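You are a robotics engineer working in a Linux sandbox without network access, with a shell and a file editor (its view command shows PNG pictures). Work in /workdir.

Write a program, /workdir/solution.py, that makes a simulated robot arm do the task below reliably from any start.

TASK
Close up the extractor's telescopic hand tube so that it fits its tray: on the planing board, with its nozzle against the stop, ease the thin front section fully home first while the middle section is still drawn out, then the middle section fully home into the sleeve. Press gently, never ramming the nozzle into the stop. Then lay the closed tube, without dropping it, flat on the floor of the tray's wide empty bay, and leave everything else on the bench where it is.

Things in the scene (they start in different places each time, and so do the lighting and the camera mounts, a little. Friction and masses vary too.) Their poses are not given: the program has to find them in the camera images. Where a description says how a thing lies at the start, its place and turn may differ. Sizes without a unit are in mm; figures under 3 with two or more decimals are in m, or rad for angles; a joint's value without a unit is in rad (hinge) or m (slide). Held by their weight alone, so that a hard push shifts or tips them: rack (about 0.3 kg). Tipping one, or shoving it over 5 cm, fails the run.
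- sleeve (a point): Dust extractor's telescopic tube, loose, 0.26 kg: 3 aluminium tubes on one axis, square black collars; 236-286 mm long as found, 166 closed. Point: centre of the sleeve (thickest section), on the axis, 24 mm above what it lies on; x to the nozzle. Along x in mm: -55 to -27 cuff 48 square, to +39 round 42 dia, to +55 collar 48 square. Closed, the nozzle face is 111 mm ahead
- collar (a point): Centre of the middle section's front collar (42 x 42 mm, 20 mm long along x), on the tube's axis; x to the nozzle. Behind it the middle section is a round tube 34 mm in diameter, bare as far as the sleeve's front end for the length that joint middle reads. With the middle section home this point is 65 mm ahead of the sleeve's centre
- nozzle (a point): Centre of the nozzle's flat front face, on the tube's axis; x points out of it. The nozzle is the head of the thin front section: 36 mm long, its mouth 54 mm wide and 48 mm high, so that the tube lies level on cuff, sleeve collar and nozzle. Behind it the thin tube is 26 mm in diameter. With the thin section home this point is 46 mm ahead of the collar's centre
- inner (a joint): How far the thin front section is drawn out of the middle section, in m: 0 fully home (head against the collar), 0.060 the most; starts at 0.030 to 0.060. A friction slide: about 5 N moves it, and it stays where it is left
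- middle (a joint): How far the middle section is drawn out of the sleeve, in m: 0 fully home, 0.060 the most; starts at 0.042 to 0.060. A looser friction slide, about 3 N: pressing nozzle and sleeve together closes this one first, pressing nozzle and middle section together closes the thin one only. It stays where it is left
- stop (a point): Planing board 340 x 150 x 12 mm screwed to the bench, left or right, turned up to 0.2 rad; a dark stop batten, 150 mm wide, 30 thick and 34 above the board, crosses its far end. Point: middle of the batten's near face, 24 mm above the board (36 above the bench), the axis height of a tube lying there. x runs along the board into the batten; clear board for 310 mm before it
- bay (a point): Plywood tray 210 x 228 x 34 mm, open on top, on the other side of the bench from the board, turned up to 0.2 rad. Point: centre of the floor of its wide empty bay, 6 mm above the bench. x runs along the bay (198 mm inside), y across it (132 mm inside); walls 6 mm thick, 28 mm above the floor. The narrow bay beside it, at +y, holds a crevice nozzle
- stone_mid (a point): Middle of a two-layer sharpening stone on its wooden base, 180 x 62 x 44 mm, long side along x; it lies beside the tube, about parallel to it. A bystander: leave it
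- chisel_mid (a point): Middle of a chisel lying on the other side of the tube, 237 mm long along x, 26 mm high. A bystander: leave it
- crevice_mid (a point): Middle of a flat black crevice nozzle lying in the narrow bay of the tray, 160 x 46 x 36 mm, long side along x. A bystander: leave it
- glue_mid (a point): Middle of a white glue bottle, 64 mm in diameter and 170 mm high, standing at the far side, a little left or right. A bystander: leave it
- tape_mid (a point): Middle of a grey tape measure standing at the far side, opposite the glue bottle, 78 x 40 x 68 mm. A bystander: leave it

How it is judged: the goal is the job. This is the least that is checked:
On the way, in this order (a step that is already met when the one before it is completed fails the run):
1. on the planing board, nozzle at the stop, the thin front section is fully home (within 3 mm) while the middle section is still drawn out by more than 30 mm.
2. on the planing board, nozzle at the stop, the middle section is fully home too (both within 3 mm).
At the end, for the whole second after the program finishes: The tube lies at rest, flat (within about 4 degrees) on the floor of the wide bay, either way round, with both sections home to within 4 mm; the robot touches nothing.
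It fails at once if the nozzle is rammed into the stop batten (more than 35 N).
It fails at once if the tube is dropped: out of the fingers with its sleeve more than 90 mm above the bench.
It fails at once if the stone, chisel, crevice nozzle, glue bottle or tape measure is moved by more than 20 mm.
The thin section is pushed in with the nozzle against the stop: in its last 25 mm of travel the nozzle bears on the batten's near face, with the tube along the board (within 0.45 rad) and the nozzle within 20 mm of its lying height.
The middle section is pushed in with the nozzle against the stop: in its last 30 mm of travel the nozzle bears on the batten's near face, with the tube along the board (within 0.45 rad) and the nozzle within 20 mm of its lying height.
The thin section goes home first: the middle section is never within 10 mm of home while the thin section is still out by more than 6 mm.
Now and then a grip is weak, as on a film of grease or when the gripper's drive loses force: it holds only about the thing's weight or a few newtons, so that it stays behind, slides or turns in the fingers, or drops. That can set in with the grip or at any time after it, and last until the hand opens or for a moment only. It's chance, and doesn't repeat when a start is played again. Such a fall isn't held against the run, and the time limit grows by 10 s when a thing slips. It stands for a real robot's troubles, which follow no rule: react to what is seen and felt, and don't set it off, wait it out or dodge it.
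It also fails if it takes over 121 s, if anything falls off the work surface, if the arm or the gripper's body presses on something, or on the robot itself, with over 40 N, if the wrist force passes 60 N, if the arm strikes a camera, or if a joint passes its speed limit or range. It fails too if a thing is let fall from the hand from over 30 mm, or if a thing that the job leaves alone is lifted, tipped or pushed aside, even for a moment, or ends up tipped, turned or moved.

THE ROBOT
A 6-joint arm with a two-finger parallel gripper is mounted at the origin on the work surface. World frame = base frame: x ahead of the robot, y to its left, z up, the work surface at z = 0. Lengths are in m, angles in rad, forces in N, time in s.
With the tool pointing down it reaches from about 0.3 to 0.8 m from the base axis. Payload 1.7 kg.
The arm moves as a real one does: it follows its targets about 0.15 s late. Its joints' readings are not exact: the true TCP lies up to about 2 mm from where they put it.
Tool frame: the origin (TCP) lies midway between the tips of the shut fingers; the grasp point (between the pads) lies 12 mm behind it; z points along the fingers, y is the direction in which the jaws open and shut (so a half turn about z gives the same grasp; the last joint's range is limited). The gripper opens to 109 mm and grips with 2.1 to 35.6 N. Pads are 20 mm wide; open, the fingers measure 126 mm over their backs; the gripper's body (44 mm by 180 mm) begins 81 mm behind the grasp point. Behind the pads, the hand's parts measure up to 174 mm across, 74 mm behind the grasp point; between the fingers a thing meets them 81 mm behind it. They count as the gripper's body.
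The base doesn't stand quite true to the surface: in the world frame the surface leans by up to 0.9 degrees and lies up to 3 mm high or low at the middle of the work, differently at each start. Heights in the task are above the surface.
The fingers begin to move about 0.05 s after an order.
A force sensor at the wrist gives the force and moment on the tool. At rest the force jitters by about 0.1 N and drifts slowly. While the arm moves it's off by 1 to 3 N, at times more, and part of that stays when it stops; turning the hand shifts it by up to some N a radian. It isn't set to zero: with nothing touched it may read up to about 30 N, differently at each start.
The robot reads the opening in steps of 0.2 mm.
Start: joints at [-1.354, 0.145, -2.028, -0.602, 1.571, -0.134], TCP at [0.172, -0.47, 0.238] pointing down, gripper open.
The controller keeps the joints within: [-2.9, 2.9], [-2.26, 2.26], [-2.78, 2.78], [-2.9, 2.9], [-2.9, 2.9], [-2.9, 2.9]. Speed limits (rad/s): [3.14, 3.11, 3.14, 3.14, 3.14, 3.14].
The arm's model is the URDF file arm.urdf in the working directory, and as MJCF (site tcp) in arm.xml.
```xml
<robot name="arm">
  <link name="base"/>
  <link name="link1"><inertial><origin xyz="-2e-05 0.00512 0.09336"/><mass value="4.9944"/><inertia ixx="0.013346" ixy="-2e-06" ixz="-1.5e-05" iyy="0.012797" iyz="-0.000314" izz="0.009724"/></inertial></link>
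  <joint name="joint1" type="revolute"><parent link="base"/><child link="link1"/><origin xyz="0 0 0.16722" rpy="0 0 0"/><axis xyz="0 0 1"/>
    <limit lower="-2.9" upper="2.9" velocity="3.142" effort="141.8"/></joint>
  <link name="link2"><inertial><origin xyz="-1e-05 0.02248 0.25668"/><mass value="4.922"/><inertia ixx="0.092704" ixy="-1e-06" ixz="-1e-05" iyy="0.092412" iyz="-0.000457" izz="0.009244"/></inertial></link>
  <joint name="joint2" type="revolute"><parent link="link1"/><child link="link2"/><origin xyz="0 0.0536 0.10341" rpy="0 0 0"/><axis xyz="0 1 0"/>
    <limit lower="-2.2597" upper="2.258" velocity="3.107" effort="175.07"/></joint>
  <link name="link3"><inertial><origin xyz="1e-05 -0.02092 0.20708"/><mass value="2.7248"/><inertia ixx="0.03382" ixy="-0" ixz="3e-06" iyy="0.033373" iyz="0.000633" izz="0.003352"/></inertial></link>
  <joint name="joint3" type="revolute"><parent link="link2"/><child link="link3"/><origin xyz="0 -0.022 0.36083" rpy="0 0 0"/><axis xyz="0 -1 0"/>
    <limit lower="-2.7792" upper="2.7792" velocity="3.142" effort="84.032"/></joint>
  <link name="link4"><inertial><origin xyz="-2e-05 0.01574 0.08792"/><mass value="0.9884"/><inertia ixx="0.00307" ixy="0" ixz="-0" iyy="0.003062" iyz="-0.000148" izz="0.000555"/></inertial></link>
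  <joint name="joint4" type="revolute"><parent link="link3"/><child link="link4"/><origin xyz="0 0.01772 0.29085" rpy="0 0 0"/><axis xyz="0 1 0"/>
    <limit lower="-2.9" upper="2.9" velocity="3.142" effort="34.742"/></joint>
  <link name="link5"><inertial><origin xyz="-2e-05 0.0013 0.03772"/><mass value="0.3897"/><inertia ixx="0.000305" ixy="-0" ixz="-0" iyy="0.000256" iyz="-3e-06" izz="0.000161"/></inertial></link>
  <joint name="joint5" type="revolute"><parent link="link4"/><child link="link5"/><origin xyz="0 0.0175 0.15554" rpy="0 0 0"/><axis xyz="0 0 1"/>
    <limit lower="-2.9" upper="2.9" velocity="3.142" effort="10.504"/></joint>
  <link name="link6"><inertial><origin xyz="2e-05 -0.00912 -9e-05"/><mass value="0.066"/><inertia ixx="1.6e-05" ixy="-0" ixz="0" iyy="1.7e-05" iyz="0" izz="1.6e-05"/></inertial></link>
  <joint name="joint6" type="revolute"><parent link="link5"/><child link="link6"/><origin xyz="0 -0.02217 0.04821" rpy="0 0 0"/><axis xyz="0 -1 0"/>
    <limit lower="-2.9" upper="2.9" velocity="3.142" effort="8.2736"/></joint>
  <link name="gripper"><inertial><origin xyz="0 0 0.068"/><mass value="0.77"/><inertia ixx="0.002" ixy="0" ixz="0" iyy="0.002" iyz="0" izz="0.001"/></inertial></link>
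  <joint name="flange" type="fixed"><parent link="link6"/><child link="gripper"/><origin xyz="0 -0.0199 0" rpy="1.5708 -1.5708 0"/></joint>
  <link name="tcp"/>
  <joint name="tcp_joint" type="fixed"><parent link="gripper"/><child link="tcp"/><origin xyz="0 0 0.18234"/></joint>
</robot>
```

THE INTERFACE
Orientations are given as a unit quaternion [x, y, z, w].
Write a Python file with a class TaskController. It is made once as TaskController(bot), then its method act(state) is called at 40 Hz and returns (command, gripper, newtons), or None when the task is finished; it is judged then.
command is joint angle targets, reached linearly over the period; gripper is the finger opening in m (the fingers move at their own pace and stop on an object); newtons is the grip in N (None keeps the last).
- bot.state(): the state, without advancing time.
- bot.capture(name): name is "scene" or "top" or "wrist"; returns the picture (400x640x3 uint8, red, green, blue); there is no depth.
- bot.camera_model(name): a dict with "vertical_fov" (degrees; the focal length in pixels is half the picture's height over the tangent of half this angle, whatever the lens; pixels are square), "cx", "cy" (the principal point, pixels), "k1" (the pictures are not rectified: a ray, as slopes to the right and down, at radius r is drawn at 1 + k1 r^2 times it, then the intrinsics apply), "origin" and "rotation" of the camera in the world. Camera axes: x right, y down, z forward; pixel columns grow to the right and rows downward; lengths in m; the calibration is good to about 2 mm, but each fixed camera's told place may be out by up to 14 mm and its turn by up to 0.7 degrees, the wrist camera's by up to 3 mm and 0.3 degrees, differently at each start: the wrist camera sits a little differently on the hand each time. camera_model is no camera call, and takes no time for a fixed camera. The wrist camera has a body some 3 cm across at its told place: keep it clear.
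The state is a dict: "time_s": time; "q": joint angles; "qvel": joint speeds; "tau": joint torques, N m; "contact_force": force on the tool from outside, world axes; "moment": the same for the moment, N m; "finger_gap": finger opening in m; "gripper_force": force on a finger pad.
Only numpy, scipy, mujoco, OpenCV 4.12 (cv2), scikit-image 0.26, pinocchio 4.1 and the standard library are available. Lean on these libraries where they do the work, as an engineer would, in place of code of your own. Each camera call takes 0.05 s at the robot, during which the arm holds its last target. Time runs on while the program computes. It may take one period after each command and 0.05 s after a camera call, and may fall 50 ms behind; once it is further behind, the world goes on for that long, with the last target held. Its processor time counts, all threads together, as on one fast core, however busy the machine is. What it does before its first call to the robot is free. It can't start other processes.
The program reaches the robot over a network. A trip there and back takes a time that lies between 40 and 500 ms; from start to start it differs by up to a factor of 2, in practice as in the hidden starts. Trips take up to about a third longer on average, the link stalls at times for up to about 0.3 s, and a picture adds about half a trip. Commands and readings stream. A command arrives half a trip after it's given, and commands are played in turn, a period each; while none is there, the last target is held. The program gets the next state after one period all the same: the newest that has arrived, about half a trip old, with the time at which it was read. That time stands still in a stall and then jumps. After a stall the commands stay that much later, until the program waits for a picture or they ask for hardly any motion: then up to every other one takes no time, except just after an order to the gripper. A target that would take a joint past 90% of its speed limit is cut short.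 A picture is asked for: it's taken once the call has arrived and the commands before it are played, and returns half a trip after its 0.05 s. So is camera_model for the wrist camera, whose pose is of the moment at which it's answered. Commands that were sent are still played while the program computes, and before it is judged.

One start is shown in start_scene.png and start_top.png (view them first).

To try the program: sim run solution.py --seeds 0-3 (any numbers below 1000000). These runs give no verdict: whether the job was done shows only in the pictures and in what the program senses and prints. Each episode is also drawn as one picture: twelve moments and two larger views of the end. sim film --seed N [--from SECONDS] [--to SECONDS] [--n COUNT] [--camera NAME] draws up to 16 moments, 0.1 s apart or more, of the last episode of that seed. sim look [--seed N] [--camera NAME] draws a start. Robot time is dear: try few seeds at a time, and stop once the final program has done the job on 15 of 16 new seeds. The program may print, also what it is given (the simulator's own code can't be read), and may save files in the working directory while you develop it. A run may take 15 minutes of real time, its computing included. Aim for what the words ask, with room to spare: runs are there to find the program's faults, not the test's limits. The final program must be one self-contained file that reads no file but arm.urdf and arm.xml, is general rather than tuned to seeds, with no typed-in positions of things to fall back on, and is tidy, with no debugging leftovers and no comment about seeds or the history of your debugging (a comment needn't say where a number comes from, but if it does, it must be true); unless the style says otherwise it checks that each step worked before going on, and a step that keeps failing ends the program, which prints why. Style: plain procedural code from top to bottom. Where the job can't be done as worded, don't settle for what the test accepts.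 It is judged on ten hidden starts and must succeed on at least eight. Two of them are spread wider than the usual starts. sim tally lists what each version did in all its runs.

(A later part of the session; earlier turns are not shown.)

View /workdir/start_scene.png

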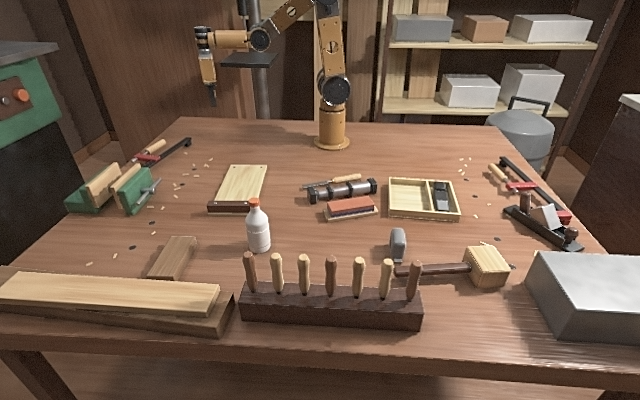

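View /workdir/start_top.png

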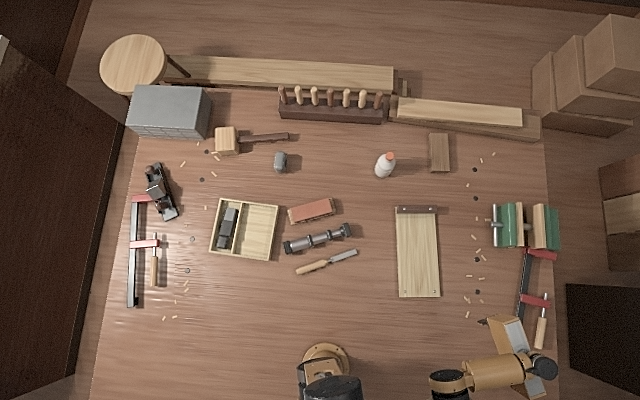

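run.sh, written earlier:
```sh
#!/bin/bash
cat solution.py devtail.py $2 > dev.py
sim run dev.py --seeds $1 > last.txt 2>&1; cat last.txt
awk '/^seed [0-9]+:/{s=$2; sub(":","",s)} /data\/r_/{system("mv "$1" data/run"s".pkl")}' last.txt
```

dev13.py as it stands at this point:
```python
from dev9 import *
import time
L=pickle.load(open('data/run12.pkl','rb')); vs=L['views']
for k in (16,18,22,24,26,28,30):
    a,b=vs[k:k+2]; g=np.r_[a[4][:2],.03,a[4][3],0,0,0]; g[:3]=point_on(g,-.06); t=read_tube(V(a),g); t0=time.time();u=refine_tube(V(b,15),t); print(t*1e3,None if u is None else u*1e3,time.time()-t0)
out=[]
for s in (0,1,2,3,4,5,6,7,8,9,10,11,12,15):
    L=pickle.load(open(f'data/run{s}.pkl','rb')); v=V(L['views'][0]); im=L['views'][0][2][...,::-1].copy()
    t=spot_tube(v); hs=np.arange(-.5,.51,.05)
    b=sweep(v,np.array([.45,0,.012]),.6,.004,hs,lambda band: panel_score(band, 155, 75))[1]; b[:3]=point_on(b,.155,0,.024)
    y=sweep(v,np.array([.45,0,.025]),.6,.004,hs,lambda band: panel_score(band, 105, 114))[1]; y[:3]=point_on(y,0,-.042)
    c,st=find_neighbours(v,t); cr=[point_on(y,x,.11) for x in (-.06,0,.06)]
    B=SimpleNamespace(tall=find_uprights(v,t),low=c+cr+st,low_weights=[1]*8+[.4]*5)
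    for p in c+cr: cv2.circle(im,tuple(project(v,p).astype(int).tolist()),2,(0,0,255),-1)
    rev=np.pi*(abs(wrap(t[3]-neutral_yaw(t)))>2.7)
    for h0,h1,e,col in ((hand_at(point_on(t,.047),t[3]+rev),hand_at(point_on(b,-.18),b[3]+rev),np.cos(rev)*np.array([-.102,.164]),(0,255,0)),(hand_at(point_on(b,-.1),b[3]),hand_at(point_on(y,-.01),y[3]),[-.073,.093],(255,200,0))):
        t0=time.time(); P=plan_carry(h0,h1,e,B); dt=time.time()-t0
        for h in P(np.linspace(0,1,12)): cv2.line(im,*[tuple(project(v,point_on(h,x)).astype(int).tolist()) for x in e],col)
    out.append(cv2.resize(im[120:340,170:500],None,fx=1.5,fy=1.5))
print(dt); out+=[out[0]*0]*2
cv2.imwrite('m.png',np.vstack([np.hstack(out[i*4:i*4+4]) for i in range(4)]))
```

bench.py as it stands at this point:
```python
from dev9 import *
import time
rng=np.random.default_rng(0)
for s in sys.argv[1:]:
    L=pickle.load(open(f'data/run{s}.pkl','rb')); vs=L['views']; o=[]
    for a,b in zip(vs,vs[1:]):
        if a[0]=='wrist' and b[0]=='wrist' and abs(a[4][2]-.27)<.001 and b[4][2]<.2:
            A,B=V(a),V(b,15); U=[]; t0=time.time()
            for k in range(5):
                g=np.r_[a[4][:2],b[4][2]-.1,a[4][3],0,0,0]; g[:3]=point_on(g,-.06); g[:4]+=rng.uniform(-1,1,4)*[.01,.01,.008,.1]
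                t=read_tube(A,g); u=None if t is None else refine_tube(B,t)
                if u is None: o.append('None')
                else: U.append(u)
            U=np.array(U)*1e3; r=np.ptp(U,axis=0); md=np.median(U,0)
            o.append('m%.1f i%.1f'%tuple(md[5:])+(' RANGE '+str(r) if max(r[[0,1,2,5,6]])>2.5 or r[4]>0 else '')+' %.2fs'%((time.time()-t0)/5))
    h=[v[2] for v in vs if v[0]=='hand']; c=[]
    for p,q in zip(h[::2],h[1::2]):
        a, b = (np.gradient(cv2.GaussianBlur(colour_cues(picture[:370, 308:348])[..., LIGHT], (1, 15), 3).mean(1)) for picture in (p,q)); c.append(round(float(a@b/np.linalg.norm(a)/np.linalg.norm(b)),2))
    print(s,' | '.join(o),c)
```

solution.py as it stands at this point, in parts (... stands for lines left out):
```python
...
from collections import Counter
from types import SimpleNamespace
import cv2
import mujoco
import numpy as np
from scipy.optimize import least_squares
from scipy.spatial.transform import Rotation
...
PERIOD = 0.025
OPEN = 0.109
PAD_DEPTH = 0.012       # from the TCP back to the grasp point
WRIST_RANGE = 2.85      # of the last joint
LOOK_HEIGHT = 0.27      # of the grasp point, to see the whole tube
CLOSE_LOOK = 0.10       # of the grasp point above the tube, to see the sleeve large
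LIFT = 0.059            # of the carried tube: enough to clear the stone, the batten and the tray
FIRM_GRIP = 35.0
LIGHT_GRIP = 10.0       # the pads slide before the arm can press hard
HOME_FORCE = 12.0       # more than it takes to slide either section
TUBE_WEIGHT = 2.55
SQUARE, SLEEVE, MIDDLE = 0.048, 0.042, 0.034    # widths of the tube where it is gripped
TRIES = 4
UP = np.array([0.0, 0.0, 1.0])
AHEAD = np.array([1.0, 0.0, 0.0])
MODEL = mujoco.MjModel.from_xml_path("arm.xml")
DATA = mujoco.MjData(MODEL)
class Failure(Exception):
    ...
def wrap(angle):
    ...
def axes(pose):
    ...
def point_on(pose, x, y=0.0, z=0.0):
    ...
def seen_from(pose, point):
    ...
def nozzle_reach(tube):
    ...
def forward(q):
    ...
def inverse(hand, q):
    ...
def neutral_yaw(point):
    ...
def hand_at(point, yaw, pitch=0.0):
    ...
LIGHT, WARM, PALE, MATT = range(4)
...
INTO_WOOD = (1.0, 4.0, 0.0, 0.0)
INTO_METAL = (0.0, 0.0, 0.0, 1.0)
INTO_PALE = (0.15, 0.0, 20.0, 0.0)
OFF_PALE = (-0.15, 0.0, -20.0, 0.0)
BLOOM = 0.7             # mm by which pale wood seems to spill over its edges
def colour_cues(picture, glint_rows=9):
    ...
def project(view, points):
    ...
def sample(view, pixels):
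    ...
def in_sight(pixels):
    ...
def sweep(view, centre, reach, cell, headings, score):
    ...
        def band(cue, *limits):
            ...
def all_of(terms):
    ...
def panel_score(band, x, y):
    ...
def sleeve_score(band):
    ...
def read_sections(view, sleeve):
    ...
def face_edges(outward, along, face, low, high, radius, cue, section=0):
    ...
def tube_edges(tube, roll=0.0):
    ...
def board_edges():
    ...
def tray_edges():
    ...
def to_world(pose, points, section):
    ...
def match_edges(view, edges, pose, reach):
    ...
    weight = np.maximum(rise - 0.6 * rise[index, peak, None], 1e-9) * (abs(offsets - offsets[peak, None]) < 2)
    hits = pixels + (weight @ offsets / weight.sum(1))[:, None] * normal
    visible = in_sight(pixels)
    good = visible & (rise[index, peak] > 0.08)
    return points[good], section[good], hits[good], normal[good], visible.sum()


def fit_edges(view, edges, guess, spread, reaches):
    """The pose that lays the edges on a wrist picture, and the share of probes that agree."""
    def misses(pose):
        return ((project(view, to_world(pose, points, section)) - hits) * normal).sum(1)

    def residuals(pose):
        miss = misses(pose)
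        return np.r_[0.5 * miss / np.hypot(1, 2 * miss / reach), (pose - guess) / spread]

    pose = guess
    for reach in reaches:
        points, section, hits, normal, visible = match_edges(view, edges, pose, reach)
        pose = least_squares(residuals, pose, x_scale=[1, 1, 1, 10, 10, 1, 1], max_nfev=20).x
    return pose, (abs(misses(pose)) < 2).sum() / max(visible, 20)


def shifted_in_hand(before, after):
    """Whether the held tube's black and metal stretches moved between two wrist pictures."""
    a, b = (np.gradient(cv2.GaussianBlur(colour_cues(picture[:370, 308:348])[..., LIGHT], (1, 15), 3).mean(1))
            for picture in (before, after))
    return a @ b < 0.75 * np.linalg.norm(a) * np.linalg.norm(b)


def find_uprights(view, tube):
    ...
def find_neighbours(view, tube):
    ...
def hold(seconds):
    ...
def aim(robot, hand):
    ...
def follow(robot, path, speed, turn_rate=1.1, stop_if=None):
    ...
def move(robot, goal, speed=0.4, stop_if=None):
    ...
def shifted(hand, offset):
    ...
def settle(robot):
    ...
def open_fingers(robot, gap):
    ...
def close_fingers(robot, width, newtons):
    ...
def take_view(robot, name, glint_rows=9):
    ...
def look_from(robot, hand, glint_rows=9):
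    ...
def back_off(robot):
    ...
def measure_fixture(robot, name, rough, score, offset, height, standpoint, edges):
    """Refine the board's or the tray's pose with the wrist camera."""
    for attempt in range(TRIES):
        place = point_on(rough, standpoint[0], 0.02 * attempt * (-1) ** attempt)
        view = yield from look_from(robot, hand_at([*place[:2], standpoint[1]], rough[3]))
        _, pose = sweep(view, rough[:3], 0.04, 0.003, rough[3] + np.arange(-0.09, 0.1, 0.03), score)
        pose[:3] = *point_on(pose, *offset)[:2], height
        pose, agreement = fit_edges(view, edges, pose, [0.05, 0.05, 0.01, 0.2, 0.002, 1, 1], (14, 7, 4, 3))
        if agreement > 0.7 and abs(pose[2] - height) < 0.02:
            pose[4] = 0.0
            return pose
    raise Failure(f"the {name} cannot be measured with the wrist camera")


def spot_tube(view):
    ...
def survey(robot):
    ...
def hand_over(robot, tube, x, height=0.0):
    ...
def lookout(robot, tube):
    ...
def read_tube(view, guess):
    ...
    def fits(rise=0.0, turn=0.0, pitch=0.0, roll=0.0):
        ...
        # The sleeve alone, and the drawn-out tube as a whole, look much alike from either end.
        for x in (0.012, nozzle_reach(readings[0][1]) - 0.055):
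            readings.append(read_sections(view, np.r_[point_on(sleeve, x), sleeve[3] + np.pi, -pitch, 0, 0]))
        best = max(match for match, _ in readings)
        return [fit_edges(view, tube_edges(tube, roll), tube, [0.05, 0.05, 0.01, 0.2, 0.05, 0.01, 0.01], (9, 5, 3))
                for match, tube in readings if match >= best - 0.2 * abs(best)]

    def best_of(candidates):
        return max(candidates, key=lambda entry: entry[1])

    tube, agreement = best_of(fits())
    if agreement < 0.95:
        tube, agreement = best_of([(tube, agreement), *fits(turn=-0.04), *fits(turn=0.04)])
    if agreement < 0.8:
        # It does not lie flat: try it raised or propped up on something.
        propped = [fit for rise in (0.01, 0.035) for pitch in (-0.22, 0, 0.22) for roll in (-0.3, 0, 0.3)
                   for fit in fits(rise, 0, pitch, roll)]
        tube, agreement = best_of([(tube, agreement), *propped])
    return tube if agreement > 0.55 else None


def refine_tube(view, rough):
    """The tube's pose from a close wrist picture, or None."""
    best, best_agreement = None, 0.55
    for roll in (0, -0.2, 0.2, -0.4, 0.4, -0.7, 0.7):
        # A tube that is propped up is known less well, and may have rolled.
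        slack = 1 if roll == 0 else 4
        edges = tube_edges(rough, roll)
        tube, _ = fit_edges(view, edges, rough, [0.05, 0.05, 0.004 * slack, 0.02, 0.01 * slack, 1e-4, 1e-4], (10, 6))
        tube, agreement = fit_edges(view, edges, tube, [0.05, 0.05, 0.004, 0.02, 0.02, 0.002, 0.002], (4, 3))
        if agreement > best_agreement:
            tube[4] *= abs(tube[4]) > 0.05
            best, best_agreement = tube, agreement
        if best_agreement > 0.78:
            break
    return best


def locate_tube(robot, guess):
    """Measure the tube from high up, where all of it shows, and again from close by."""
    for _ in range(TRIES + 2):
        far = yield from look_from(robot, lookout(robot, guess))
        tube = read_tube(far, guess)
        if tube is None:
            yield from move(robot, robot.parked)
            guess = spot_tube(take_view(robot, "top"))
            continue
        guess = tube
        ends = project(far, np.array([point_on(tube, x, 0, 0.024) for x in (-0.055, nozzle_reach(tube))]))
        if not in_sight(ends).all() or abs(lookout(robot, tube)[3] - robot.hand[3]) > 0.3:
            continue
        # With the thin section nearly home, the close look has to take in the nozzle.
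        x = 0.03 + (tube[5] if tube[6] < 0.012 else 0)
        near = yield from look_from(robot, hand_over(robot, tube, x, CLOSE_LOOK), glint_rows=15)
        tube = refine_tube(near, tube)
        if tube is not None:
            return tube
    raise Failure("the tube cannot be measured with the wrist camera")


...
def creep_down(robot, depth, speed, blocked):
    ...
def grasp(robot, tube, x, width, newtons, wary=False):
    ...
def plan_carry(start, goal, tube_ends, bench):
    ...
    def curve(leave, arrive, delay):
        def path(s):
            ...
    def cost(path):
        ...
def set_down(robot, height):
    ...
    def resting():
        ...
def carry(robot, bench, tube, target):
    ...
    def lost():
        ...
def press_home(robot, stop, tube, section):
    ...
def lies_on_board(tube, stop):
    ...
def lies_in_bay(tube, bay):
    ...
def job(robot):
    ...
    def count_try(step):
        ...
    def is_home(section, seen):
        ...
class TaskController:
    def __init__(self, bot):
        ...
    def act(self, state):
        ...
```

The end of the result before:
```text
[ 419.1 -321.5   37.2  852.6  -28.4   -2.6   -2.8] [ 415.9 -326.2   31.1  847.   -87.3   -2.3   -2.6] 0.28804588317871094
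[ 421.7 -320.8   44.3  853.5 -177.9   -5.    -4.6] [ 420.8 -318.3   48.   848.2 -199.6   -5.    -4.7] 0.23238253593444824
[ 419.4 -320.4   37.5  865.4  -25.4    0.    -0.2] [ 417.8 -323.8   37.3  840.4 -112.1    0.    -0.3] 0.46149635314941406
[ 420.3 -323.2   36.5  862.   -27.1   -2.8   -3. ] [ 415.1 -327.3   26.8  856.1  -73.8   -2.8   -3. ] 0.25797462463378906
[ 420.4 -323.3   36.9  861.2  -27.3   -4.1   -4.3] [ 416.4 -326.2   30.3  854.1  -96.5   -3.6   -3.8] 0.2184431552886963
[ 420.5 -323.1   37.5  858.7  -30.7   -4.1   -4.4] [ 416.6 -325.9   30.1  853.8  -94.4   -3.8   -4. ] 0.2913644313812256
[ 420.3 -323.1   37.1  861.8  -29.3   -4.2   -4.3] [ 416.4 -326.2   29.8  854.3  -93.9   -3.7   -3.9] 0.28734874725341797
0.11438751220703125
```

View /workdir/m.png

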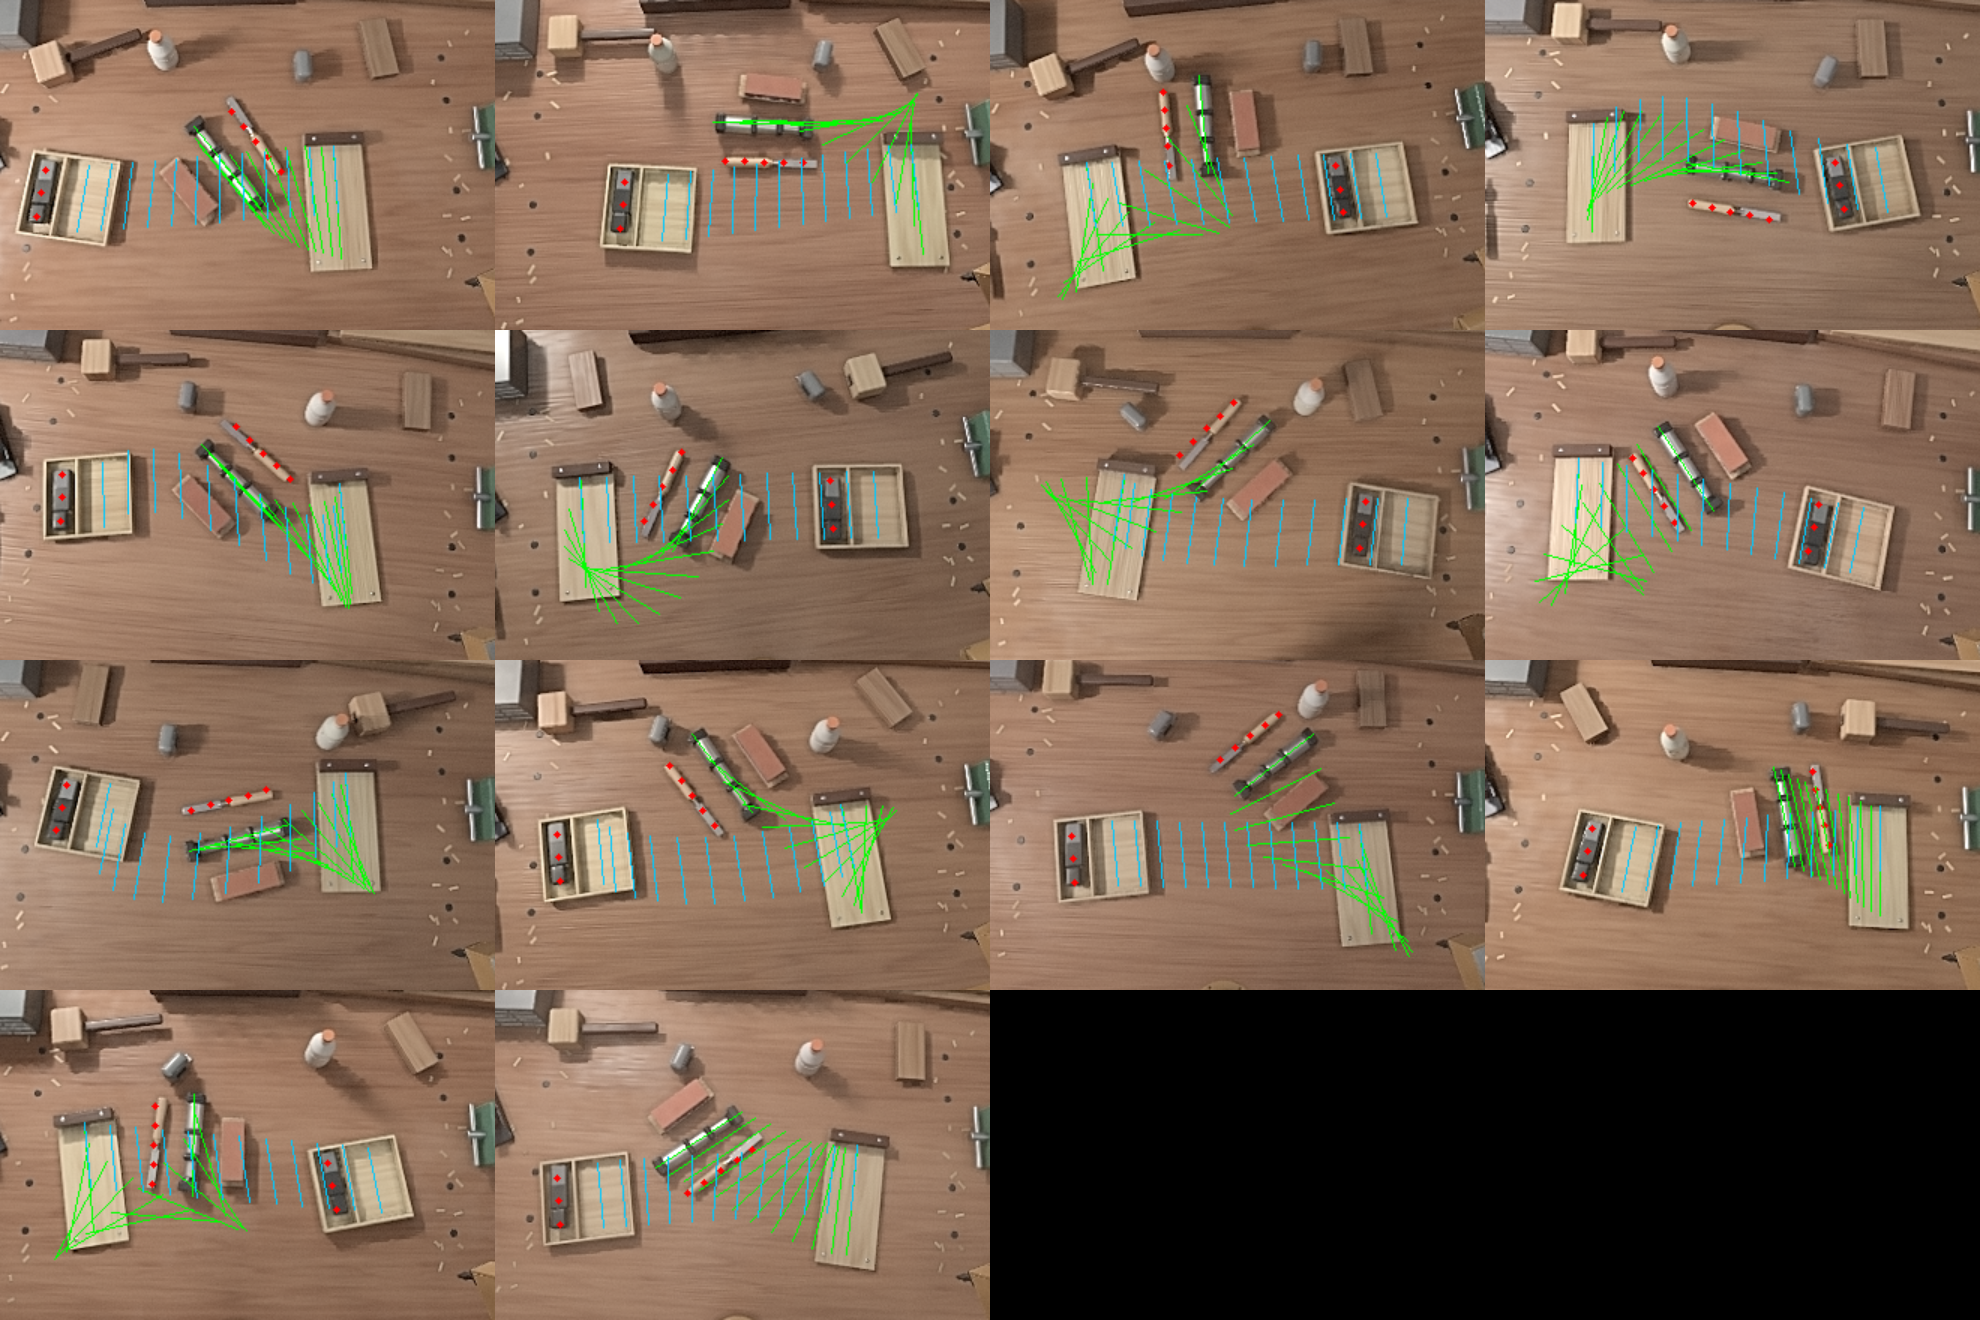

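```bash
cd /workdir; python3 - <<'E'
s=open('solution.py').read()
def rep(a,b):
    global s
    assert a in s,a
    s=s.replace(a,b)
def between(a,b,new):
    global s
    i=s.index(a); j=s.index(b,i); s=s[:i]+new+s[j:]
between("def fit_edges","def shifted_in_hand",'''def fit_edges(views, edges, guess, spread, reaches):
    """The pose that lays the edges on the wrist pictures, and the share of probes that agree."""
    def misses(pose):
        return np.concatenate([((project(view, to_world(pose, points, section)) - hits) * normal).sum(1)
                               for view, (points, section, hits, normal, _) in zip(views, matches)])

    def residuals(pose):
        miss = misses(pose)
        return np.r_[0.5 * miss / np.hypot(1, 2 * miss / reach), (pose - guess) / spread]

    pose = guess
    for reach in reaches:
        matches = [match_edges(view, edges, pose, reach) for view in views]
        pose = least_squares(residuals, pose, x_scale=[1, 1, 1, 10, 10, 1, 1], max_nfev=20).x
    return pose, (abs(misses(pose)) < 2).sum() / max(sum(match[-1] for match in matches), 20)


def best_of(candidates):
    """The (pose, score) with the highest score."""
    return max(candidates, key=lambda candidate: candidate[1])


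''')
rep('''    def best_of(candidates):
        return max(candidates, key=lambda entry: entry[1])

''','')
rep("fit_edges(view, ","fit_edges([view], ")
between("def refine_tube","def locate_tube",'''def refine_tube(far, near, rough):
    """The tube's pose from a close wrist picture, or None."""
    edges = tube_edges(rough)
    tube, _ = fit_edges([near], edges, rough, [0.05, 0.05, 0.004, 0.02, 0.01, 1e-4, 1e-4], (10, 6))
    tube, agreement = fit_edges([near], edges, tube, [0.05, 0.05, 0.004, 0.02, 0.02, 0.002, 0.002], (4, 3))
    if agreement < 0.78:
        # It may be propped up and rolled; then it takes both pictures to tell its height and pitch.
        propped = [fit_edges([far, near], tube_edges(rough, roll), rough + [0, 0, rise, 0, pitch, 0, 0],
                             [0.05, 0.05, 0.03, 0.1, 0.3, 0.002, 0.002], (14, 8, 5, 3))
                   for roll in (-0.5, -0.25, 0, 0.25, 0.5) for rise, pitch in ((0, 0), (0.01, -0.2), (0.01, 0.2))]
        tube, agreement = best_of([(tube, agreement), *propped])
    tube[4] *= abs(tube[4]) > 0.05
    return tube if agreement > 0.55 else None


''')
rep("refine_tube(near, tube)","refine_tube(far, near, tube)")
open('solution.py','w').write(s)
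E
sed -i 's/refine_tube(V(b,15),t)/refine_tube(V(a),V(b,15),t)/' dev13.py; sed -i 's/refine_tube(B,t)/refine_tube(A,B,t)/' bench.py;  OMP_NUM_THREADS=1 python3 dev13.py
```

```text
[ 419.1 -321.5   37.2  852.6  -28.4   -2.6   -2.8] [ 422.  -318.1   51.4  852.3 -208.7   -4.9   -5. ] 1.3474133014678955
[ 421.7 -320.8   44.3  853.5 -177.9   -5.    -4.6] [ 420.  -321.8   41.   850.9 -157.7   -6.5   -6.2] 1.3718271255493164
[ 419.4 -320.4   37.5  865.4  -25.4    0.    -0.2] [ 421.2 -319.    48.3  861.9 -158.2    0.    -0.3] 1.2453856468200684
[ 420.3 -323.2   36.5  862.   -27.1   -2.8   -3. ] [ 421.1 -321.1   43.4  859.  -168.1   -4.    -4.2] 1.2081544399261475
[ 420.4 -323.3   36.9  861.2  -27.3   -4.1   -4.3] [ 421.1 -321.1   43.8  859.  -169.8   -3.9   -4.1] 1.2672348022460938
[ 420.5 -323.1   37.5  858.7  -30.7   -4.1   -4.4] [ 421.2 -320.9   44.3  858.8 -178.3   -4.1   -4.3] 1.2272584438323975
[ 420.3 -323.1   37.1  861.8  -29.3   -4.2   -4.3] [ 421.  -321.    44.   857.6 -175.4   -4.1   -4.3] 1.2432277202606201
0.07521224021911621
```

```bash
cd /workdir; python3 - <<'E'
s=open('solution.py').read()
a='''        tube, agreement = best_of([(tube, agreement), *propped])
    tube[4]'''
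assert a in s
s=s.replace(a,'''        if best_of(propped)[1] > agreement + 0.05:
            tube, agreement = best_of(propped)
    tube[4]''')
open('solution.py','w').write(s)
E
(echo "WHICH,FRAC=2,0.8"; cat drop_t.py) > d1.py; ./run.sh 12 d1.py; sed -n '/^# -* motion/,$p' solution.py
```

```text
seed 12: ran (106.75 s, 2.24 s of it while the program computed)
  peaks (forces smoothed over 0.04 s; joint_speed as a share of its limit): {'wrist_N': 20.59, 'joint_speed': 0.65}
  printed:
      0.0-  2.6 measure_fixture [ 436.2 -343.4    9.   180.2    0.     0.     0. ]   [1, '1.00 z9 p-0 m0.0 i0.0', '1.00 z9 p-0 m0.0 i0.0']
      2.6-  5.4 measure_fixture [574.9 410.1  35.4 170.    0.    0.    0. ]   [1, '1.00 z35 p-0 m0.0 i0.0', '1.00 z35 p-0 m0.0 i0.0']
      5.4-  9.7 locate_tube [  600.    123.5    23.  -3202.9    -0.     45.9    38.6]   [4, '1.00 z24 p-9 m45.7 i38.6', '0.90 z23 p-12 m45.9 i38.6']
          in hand lag 0 1.0
     20.5- 23.2 set_down   touch dz -2.9 
     24.4- 29.8 locate_tube [ 367.4  375.8   33.7 6453.9   -0.    45.3   35.9]   [4, '0.99 z35 p-4 m45.0 i35.9', '0.92 z34 p-12 m45.3 i35.9']
     29.8- 39.3 press_home [420.6 385.   33.7 170.    0.   45.3   0. ] True  
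     40.5- 43.9 locate_tube [418.5 386.6  34.6 170.2   0.   45.7  -4.8]   [4, '1.00 z36 p1 m45.8 i-5.2', '1.00 z35 p6 m45.7 i-4.8']
     43.9- 53.9 press_home [464.9 394.6  34.6 170.    0.    0.    0. ] False  
     55.0- 58.4 locate_tube [451.2 393.4  33.3 169.6  -0.   12.9   0.6]   [3, '0.98 z37 p-5 m13.0 i0.5', '0.96 z33 p-8 m12.9 i0.6']
     58.4- 65.2 press_home [464.1 395.7  33.3 170.    0.    0.    0.6] True  
     66.3- 69.7 locate_tube [463.5 397.4  33.7 170.8  -0.   -2.7  -2.6]   [3, '0.96 z36 p1 m-3.5 i-3.4', '1.00 z34 p-1 m-2.7 i-2.6']
          in hand lag 0 1.0
    TEST RELEASE 77.0583
    the tube slipped out on the way
     79.9- 85.3 locate_tube [ 413.8 -138.6   24.8  289.2   -0.    -0.5   -0.5]   [6, '0.98 z29 p-14 m-2.4 i-2.8', '0.85 z25 p-5 m-0.5 i-0.5']
          in hand lag 0 0.97
     97.3-100.0 set_down   touch dz -0.1 
    101.2-104.7 locate_tube [ 409.7 -347.7   33.9  177.4   -0.    -1.8    0. ]   [5, '0.85 z36 p-11 m-2.1 i-0.2', '0.85 z34 p-22 m-1.8 i0.0']
    done: the closed tube lies in the bay
    data/r_35201489.pkl
seed 12 drawn, picture: /workdir/pics/film_60_12.png
1 run
# ---------------------------------------------------------------- motion

def hold(seconds):
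    for _ in range(round(seconds / PERIOD)):
        yield


def aim(robot, hand):
    robot.q = inverse(hand, robot.q)
    robot.hand = hand


def follow(robot, path, speed, turn_rate=1.1, stop_if=None):
    """Run smoothly along path(0..1) at a mean speed; False if stop_if cut it short."""
    hands = np.array([path(s) for s in np.linspace(0, 1, 13)])
    joints = [robot.q]
    for hand in hands[1:]:
        joints.append(inverse(hand, joints[-1]))
    length = np.linalg.norm(np.diff(hands[:, :3], axis=0), axis=1).max() * 12
    turn = abs(np.diff(joints, axis=0)).max() * 12
    steps = int(max(length / speed, turn / turn_rate, 0.3 + 1.5 * np.sqrt(length)) / PERIOD)
    for t in np.arange(1, steps + 1) / steps:
        if stop_if and stop_if():
            return False
        aim(robot, path(t ** 3 * (10 - 15 * t + 6 * t * t)))
        yield
    return True


def move(robot, goal, speed=0.4, stop_if=None):
    start = robot.hand
    return (yield from follow(robot, lambda s: start + s * (goal - start), speed, stop_if=stop_if))


def shifted(hand, offset):
    return hand + np.r_[offset, 0, 0]


def settle(robot):
    """Wait until the readings show the arm at its target; return the force read there."""
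    for _ in range(60):
        if abs(robot.state["q"] - robot.q).max() < 0.004 and abs(robot.state["qvel"]).max() < 0.02:
            break
        yield
    forces = []
    for _ in range(5):
        yield
        forces.append(robot.state["contact_force"])
    return np.mean(forces, 0)


def open_fingers(robot, gap):
    robot.gap, robot.grip = gap, LIGHT_GRIP
    for _ in range(120):
        if abs(robot.state["finger_gap"] - gap) < 0.003:
            return
        yield
    raise Failure("the fingers do not open")


def close_fingers(robot, width, newtons):
    """Close on something of a known width; True if they hold that, square on or cornerwise."""
    robot.gap, robot.grip = 0.0, newtons
    gaps = []
    for _ in range(100):
        yield
        if robot.fresh:
            gaps.append(robot.state["finger_gap"])
        if len(gaps) > 8 and gaps[-1] < width + 0.018 and gaps[-8] - gaps[-1] < 0.0005:
            break
    return -0.005 < robot.state["finger_gap"] - width < (0.018 if width == SQUARE else 0.005)


def take_view(robot, name, glint_rows=9):
    picture = robot.bot.capture(name)
    camera = robot.bot.camera_model(name)
    return SimpleNamespace(cues=colour_cues(picture, glint_rows), camera=camera,
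                           rotation=Rotation.from_quat(camera["rotation"]).as_matrix())


def look_from(robot, hand, glint_rows=9):
    """Take a wrist picture from a hand pose, with the fingers open and out of the way."""
    robot.gap = OPEN
    yield from move(robot, hand)
    yield from open_fingers(robot, OPEN)
    yield from hold(0.4)
    return take_view(robot, "wrist", glint_rows)


def back_off(robot):
    """Let go, and rise until the fingers are above everything that lies on the bench."""
    yield from open_fingers(robot, min(OPEN, max(robot.state["finger_gap"] + 0.02, robot.gap)))
    yield from move(robot, shifted(robot.hand, 0.07 * axes(robot.hand)[:, 2]))


# ---------------------------------------------------------------- looking

def measure_fixture(robot, name, rough, score, offset, height, standpoint, edges):
    """Refine the board's or the tray's pose with the wrist camera."""
    for attempt in range(TRIES):
        place = point_on(rough, standpoint[0], 0.02 * attempt * (-1) ** attempt)
        view = yield from look_from(robot, hand_at([*place[:2], standpoint[1]], rough[3]))
        _, pose = sweep(view, rough[:3], 0.04, 0.003, rough[3] + np.arange(-0.09, 0.1, 0.03), score)
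        pose[:3] = *point_on(pose, *offset)[:2], height
        pose, agreement = fit_edges([view], edges, pose, [0.05, 0.05, 0.01, 0.2, 0.002, 1, 1], (14, 7, 4, 3))
        if agreement > 0.7 and abs(pose[2] - height) < 0.02:
            pose[4] = 0.0
            return pose
    raise Failure(f"the {name} cannot be measured with the wrist camera")


def spot_tube(view):
    """The tube's rough pose in a top picture."""
    score, tube = sweep(view, np.array([0.5, 0, 0.04]), 0.58, 0.004, np.arange(-np.pi, np.pi, 0.1), sleeve_score)
    if score < 0.4:
        raise Failure("the tube is nowhere to be seen")
    tube[2], tube[5:] = 0.024, 0.05
    return tube


def survey(robot):
    """Find everything in a top picture, then measure the board and the tray from close by."""
    view = take_view(robot, "top")
    headings = np.arange(-0.5, 0.51, 0.05)
    board_score, tray_score = (lambda band: panel_score(band, 155, 75)), (lambda band: panel_score(band, 105, 114))
    board_match, board = sweep(view, np.array([0.45, 0, 0.012]), 0.6, 0.004, headings, board_score)
    tray_match, tray = sweep(view, np.array([0.45, 0, 0.025]), 0.6, 0.004, headings, tray_score)
    if min(board_match, tray_match) < 0.008 or board[1] * tray[1] > 0:
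        raise Failure("the board and the tray are not to be seen on either side of the bench")
    tube = spot_tube(view)
    tall = find_uprights(view, tube)
    chisel, stone = find_neighbours(view, tube)

    fixtures = [("board", board, board_score, (0.155, 0), 0.036, (0.065, 0.30), board_edges()),
                ("tray", tray, tray_score, (0, -0.042), 0.006, (0.0, 0.25), tray_edges())]
    poses = {}
    for fixture in sorted(fixtures, key=lambda entry: entry[1][1]):
        poses[fixture[0]] = yield from measure_fixture(robot, *fixture)
    crevice = [point_on(poses["tray"], x, 0.11) for x in (-0.06, 0, 0.06)]
    # The heavy stone would mind a falling tube less than the other low things.
    return SimpleNamespace(stop=poses["board"], bay=poses["tray"], tube_start=tube, tall=tall,
                           low=chisel + crevice + stone, low_weights=[1] * len(chisel + crevice) + [0.4] * len(stone))


def hand_over(robot, tube, x, height=0.0):
    """A hand pose over the tube and in line with it, facing the way the hand faces now."""
    return hand_at(point_on(tube, x) + height * UP, tube[3] + np.pi * (np.cos(robot.hand[3] - tube[3]) < 0))


def lookout(robot, tube):
    """The hand pose that shows the whole tube, the camera on the nozzle's side if the wrist allows."""
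    twist = max(abs(wrap(tube[3] - neutral_yaw(point_on(tube, x)))) for x in (-0.045, 0.15))
    facing_already = np.cos(robot.hand[3] - tube[3]) > 0.9
    reverse = twist > WRIST_RANGE - (0.02 if facing_already else 0.2)
    place = point_on(tube, (nozzle_reach(tube) - 0.055) / 2 + (-0.025 if reverse else 0.025))
    return hand_at([*place[:2], LOOK_HEIGHT], tube[3] + np.pi * reverse)


def read_tube(view, guess):
    """The tube's pose in a wrist picture taken from high above guess, or None."""
    centre = point_on(guess, 0.03, 0, 0.015)
    score, seen = sweep(view, centre, 0.18, 0.003, guess[3] + np.arange(-np.pi, np.pi, np.pi / 48), sleeve_score)
    if score < 0.3:
        return None
    sight = seen[:3] - view.camera["origin"]

    def fits(rise=0.0, turn=0.0, pitch=0.0, roll=0.0):
        sleeve = np.r_[seen[:3] + sight * rise / sight[2] - 0.015 * UP, seen[3] + turn, pitch, 0, 0]
        readings = [read_sections(view, sleeve)]
        # The sleeve alone, and the drawn-out tube as a whole, look much alike from either end.
        for x in (0.012, nozzle_reach(readings[0][1]) - 0.055):
            readings.append(read_sections(view, np.r_[point_on(sleeve, x), sleeve[3] + np.pi, -pitch, 0, 0]))
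        best = max(match for match, _ in readings)
        return [fit_edges([view], tube_edges(tube, roll), tube, [0.05, 0.05, 0.01, 0.2, 0.05, 0.01, 0.01], (9, 5, 3))
                for match, tube in readings if match >= best - 0.2 * abs(best)]

    tube, agreement = best_of(fits())
    if agreement < 0.95:
        tube, agreement = best_of([(tube, agreement), *fits(turn=-0.04), *fits(turn=0.04)])
    if agreement < 0.8:
        # It does not lie flat: try it raised or propped up on something.
        propped = [fit for rise in (0.01, 0.035) for pitch in (-0.22, 0, 0.22) for roll in (-0.3, 0, 0.3)
                   for fit in fits(rise, 0, pitch, roll)]
        tube, agreement = best_of([(tube, agreement), *propped])
    return tube if agreement > 0.55 else None


def refine_tube(far, near, rough):
    """The tube's pose from a close wrist picture, or None."""
    edges = tube_edges(rough)
    tube, _ = fit_edges([near], edges, rough, [0.05, 0.05, 0.004, 0.02, 0.01, 1e-4, 1e-4], (10, 6))
    tube, agreement = fit_edges([near], edges, tube, [0.05, 0.05, 0.004, 0.02, 0.02, 0.002, 0.002], (4, 3))
    if agreement < 0.78:
        # It may be propped up and rolled; then it takes both pictures to tell its height and pitch.
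        propped = [fit_edges([far, near], tube_edges(rough, roll), rough + [0, 0, rise, 0, pitch, 0, 0],
                             [0.05, 0.05, 0.03, 0.1, 0.3, 0.002, 0.002], (14, 8, 5, 3))
                   for roll in (-0.5, -0.25, 0, 0.25, 0.5) for rise, pitch in ((0, 0), (0.01, -0.2), (0.01, 0.2))]
        if best_of(propped)[1] > agreement + 0.05:
            tube, agreement = best_of(propped)
    tube[4] *= abs(tube[4]) > 0.05
    return tube if agreement > 0.55 else None


def locate_tube(robot, guess):
    """Measure the tube from high up, where all of it shows, and again from close by."""
    for _ in range(TRIES + 2):
        far = yield from look_from(robot, lookout(robot, guess))
        tube = read_tube(far, guess)
        if tube is None:
            yield from move(robot, robot.parked)
            guess = spot_tube(take_view(robot, "top"))
            continue
        guess = tube
        ends = project(far, np.array([point_on(tube, x, 0, 0.024) for x in (-0.055, nozzle_reach(tube))]))
        if not in_sight(ends).all() or abs(lookout(robot, tube)[3] - robot.hand[3]) > 0.3:
            continue
        # With the thin section nearly home, the close look has to take in the nozzle.
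        x = 0.03 + (tube[5] if tube[6] < 0.012 else 0)
        near = yield from look_from(robot, hand_over(robot, tube, x, CLOSE_LOOK), glint_rows=15)
        tube = refine_tube(far, near, tube)
        if tube is not None:
            return tube
    raise Failure("the tube cannot be measured with the wrist camera")


# ---------------------------------------------------------------- handling

def creep_down(robot, depth, speed, blocked):
    """Go slowly along the fingers; if blocked() stops it, take the pressure off and return False."""
    down = -axes(robot.hand)[:, 2]
    while depth > 0:
        if blocked():
            aim(robot, np.r_[forward(robot.state["q"])[0] - 0.0005 * down, robot.hand[3:]])
            return False
        if robot.fresh:
            depth -= speed * PERIOD
            aim(robot, shifted(robot.hand, speed * PERIOD * down))
        yield
    return True


def grasp(robot, tube, x, width, newtons, wary=False):
    """Grip the tube x ahead of the sleeve's centre; True if the fingers hold it.

    If wary, the fingers feel their way down, since something may lie right beside the tube.
    """
    hand = hand_over(robot, tube, x)
    hand[4] = tube[4] * np.cos(hand[3] - tube[3])
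    back = axes(hand)[:, 2]
    robot.gap = width + 0.022
    yield from move(robot, shifted(hand, 0.065 * back))
    yield from open_fingers(robot, robot.gap)
    if wary:
        depth = np.clip(0.064 - hand[2], 0.01, 0.04)
        yield from move(robot, shifted(hand, depth * back), 0.07)
        free = yield from settle(robot)
        if not (yield from creep_down(robot, depth, 0.008, lambda: (robot.state["contact_force"] - free) @ back > 4)):
            yield from move(robot, shifted(robot.hand, 0.003 * back))
            if (robot.hand - hand)[:3] @ back > (0.027 if width == SQUARE else 0.008):
                return False
    else:
        yield from move(robot, hand, 0.07)
    robot.empty_force = yield from settle(robot)
    return (yield from close_fingers(robot, width, newtons))


def plan_carry(start, goal, tube_ends, bench):
    """A level, curved path for the held tube: in reach, clear of tall things, over few others."""
    def curve(leave, arrive, delay):
        def path(s):
            s = np.asarray(s)[..., None]
            place = ((1 - s) ** 3 * start[:3] + 3 * s * (1 - s) ** 2 * (start[:3] + leave)
                     + 3 * s ** 2 * (1 - s) * (goal[:3] + arrive) + s ** 3 * goal[:3])
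            late = np.clip((s - delay) / (1 - delay), 0, 1)
            turned = late * late * (3 - 2 * late) if delay else s
            return np.concatenate([place, start[3:] + turned * (goal[3:] - start[3:])], -1)
        return path

    # Places on the bench are complex numbers here.
    outline = np.r_[np.linspace(*tube_ends, 9), 0.065j, -0.065j]
    tall, low = (np.array([complex(*place[:2]) for place in places]) for places in (bench.tall, bench.low))

    def cost(path):
        hands = path(np.linspace(0, 1, 30))
        centres = hands[:, 0] + 1j * hands[:, 1]
        swept = (centres[:, None] + outline * np.exp(1j * hands[:, 3:4]))[..., None]
        effort = 30 * max(abs(np.diff(centres)).max(), 0.25 * abs(np.diff(hands[:, 3])).max())
        cramped = (np.maximum(0.39 - abs(centres), 0) ** 2 + np.maximum(abs(centres) - 0.74, 0) ** 2).sum()
        # Tools crowd the bench's edges, so go no further out than the two ends of the path need.
        for extent, free in ((swept.real, 0.78), (abs(swept.imag), 0.48)):
            cramped += (np.maximum(extent.max(1) - max(free, extent[[0, -1]].max()), 0) ** 2).sum()
        near_tall = (np.maximum(0.112 - abs(swept - tall).min(1), 0) ** 2).sum()
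        over_low = (np.clip((0.09 - abs(swept[:, :9] - low).min(1)) / 0.04, 0, 1) * bench.low_weights).max(1).mean()
        return effort * (1 + 6 * over_low) + 2000 * (cramped + near_tall)

    third = (goal[:3] - start[:3]) / 3
    swerves = [[size * np.cos(a), size * np.sin(a), 0] for size in (0.12, 0.28) for a in np.arange(8) * np.pi / 4]
    return min((curve(leave, arrive, delay) for leave in [third, *swerves] for arrive in [-third, *swerves]
                for delay in (0, 0.3)), key=cost)


def set_down(robot, height):
    """Lower the held tube until it rests, which is expected with the hand at a given height."""
    def resting():
        return robot.state["contact_force"][2] - airborne[2] > TUBE_WEIGHT + 3.5

    robot.grip = LIGHT_GRIP
    airborne = yield from settle(robot)
    yield from move(robot, np.r_[robot.hand[:2], height + 0.006, robot.hand[3:]], 0.05, resting)
    yield from creep_down(robot, robot.hand[2] - height + 0.012, 0.007, resting)


def carry(robot, bench, tube, target):
    """Pick the tube up and lay it at a target pose. Returns where it should now be."""
    at_start = np.linalg.norm(tube[:2] - bench.tube_start[:2]) < 0.03 and abs(np.sin(tube[3] - bench.tube_start[3])) < 0.2
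    on_board = lies_on_board(tube, bench.stop)
    wary = not (at_start or on_board)
    # The best hold is where the tube balances; the others are for when that one is blocked.
    holds = [(0.047, SQUARE), (-0.041, SQUARE), (0.065 + tube[5], SLEEVE)]
    if tube[5] < 0.025 and not wary:
        holds = [(0.018, SLEEVE)]
    for x, width in holds:
        if (yield from grasp(robot, tube, x, width, FIRM_GRIP, wary)):
            break
        print("the fingers did not get hold of the tube")
        if robot.gap == 0:
            return tube
        yield from back_off(robot)
    else:
        return tube
    gripped = robot.bot.capture("wrist")
    picked = robot.hand
    above_axis = seen_from(tube, picked[:3])[2]
    reverse = np.pi * (np.cos(picked[3] - tube[3]) < 0)

    def lost():
        return robot.state["finger_gap"] < width - 0.005

    lifted = np.r_[picked[:2], max(picked[2] + 0.03, min(picked[2], 0.03 + above_axis) + LIFT), picked[3], 0]
    if on_board:
        lifted[:3] -= 0.006 * axes(bench.stop)[:, 0]
    goal = hand_at(point_on(target, x, 0, above_axis), target[3] + reverse)
    # If the wrist cannot turn all the way, the tube is laid askew and carried once more.
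    neutral = neutral_yaw(goal)
    goal[3] = neutral + np.clip(goal[3] - neutral, 0.05 - WRIST_RANGE, WRIST_RANGE - 0.05)
    ends = np.cos(reverse) * (np.array([-0.055, nozzle_reach(tube)]) - x)
    path = plan_carry(lifted, np.r_[goal[:2], lifted[2], goal[3:]], ends, bench)

    yield from move(robot, lifted, 0.06, lost)
    yield from hold(0.15)
    if shifted_in_hand(gripped, robot.bot.capture("wrist")) or lost():
        print("the tube slipped on lifting")
        yield from settle(robot)
        if not lost():
            yield from move(robot, np.r_[picked[:2], robot.hand[2:]])
            yield from set_down(robot, picked[2])
        return tube

    arrived = yield from follow(robot, path, 0.26, 0.9, lost)
    fell_at = forward(robot.state["q"])[0]
    yield from settle(robot)
    if arrived and not lost():
        yield from set_down(robot, goal[2])
        laid = np.r_[goal[:2], target[2], goal[3] + reverse, 0, tube[5:]]
    else:
        print("the tube slipped out on the way")
        laid = np.r_[fell_at[:2], 0.026, robot.hand[3] + reverse, 0, tube[5:]]
    laid[:3] = point_on(laid, -x)
    return laid


def press_home(robot, stop, tube, section):
    """Slide the tube against the stop until one section ("inner" or "middle") is home.

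    The hand holds the section behind the one that slides. It holds it lightly, so the pads
    slip along the bare tube before the nozzle can be pressed hard.
    Returns where the tube should now be, and whether the end of the travel was felt.
    """
    x, width, joint = (0.053 + tube[5] / 2, MIDDLE, 6) if section == "inner" else (0.008, SLEEVE, 5)
    tube = np.r_[tube[:4], 0, tube[5:]]
    if not (yield from grasp(robot, tube, x, width, LIGHT_GRIP)):
        print("the fingers did not get hold of the tube")
        return tube, False
    along = axes(stop)[:, 0]
    start = robot.hand
    turn = wrap(stop[3] - tube[3])
    gap = -seen_from(stop, start[:3])[0] - (nozzle_reach(tube) - x)
    home = gap + tube[joint]
    travel, rise, speed, felt = 0.0, 0.0, 0.0, False
    while travel < home + 0.007 and not felt:
        force = robot.state["contact_force"] - robot.empty_force
        felt = -force @ along > HOME_FORCE
        if robot.fresh:
            speed = min(speed + 0.05 * PERIOD, np.clip(2 * (home - 0.005 - travel), 0.004, 0.018))
            travel += speed * PERIOD
            rise += np.clip(0.00015 * force[2], -0.0005, 0.001) * PERIOD
            aim(robot, start + np.r_[travel * along + rise * UP, turn * min(travel / 0.008, 1), 0])
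        yield
    aim(robot, np.r_[forward(robot.state["q"])[0] - 0.0005 * along, robot.hand[3:]])
    pressed = np.r_[tube[:3] + home * along, stop[3], 0, tube[5:]]
    pressed[joint] = 0.0
    return pressed, felt


# ---------------------------------------------------------------- the job

def lies_on_board(tube, stop):
    """Flat on the board and in line with it, the nozzle close to the batten."""
    x, y, z = seen_from(stop, point_on(tube, nozzle_reach(tube)))
    return -0.06 < x < 0.008 and abs(y) < 0.035 and abs(z) < 0.012 and abs(wrap(tube[3] - stop[3])) < 0.12


def lies_in_bay(tube, bay):
    ends = np.array([seen_from(bay, point_on(tube, x, 0, -0.024)) for x in (-0.055, nozzle_reach(tube))])
    return np.all(abs(ends) < [0.103, 0.05, 0.012])


def job(robot):
    bench = yield from survey(robot)
    guess = bench.tube_start
    tries = Counter()
    felt_home = Counter()

    def count_try(step):
        tries[step] += 1
        if tries[step] > TRIES:
            raise Failure(f"could not {step} in {TRIES} tries")

    def is_home(section, seen):
        """Seen to be home, after a press that met the end of the travel or after two that slid."""
        return seen < 0.0035 and (felt_home[section] or tries[f"press the {section} section home"] > 1)

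    while True:
        tube = yield from locate_tube(robot, guess)
        if tube[5:].sum() < 0.012:
            # The collars merge in the pictures, so only the sum is measured.
            tube[5:] = tube[5:].sum(), 0.0
        middle, inner = tube[5:] = np.maximum(tube[5:], 0.0)

        if middle + inner < 0.007 and lies_in_bay(tube, bench.bay):
            print("done: the closed tube lies in the bay")
            return
        if not is_home("inner", inner) and middle < 0.03:
            raise Failure("the middle section has slid in before the thin one and cannot be drawn out again")

        if is_home("inner", inner) and is_home("middle", middle):
            count_try("lay the tube in the bay")
            target = bench.bay.copy()
            target[3] += np.pi * (np.cos(tube[3] - target[3]) < 0)
            target[:3] = point_on(target, -0.028, 0, 0.024)
            guess = yield from carry(robot, bench, tube, target)
        elif not lies_on_board(tube, bench.stop):
            count_try("lay the tube on the board")
            target = np.r_[point_on(bench.stop, -0.016 - nozzle_reach(tube)), bench.stop[3:]]
            guess = yield from carry(robot, bench, tube, target)
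        else:
            section = "middle" if is_home("inner", inner) else "inner"
            count_try(f"press the {section} section home")
            guess, felt_home[section] = yield from press_home(robot, bench.stop, tube, section)
        yield from back_off(robot)


class TaskController:
    def __init__(self, bot):
        state = bot.state()
        point, rotation = forward(state["q"])
        hand = hand_at(point, np.arctan2(rotation[1, 0], rotation[0, 0]))
        self.robot = SimpleNamespace(bot=bot, state=state, fresh=True, q=np.array(state["q"]), hand=hand,
                                     parked=hand, gap=OPEN, grip=LIGHT_GRIP)
        self.job = job(self.robot)

    def act(self, state):
        robot = self.robot
        robot.fresh = state["time_s"] > robot.state["time_s"]
        robot.state = state
        try:
            next(self.job)
        except StopIteration:
            return None
        except Failure as reason:
            print(f"stopped: {reason}")
            return None
        return robot.q, robot.gap, robot.grip
```

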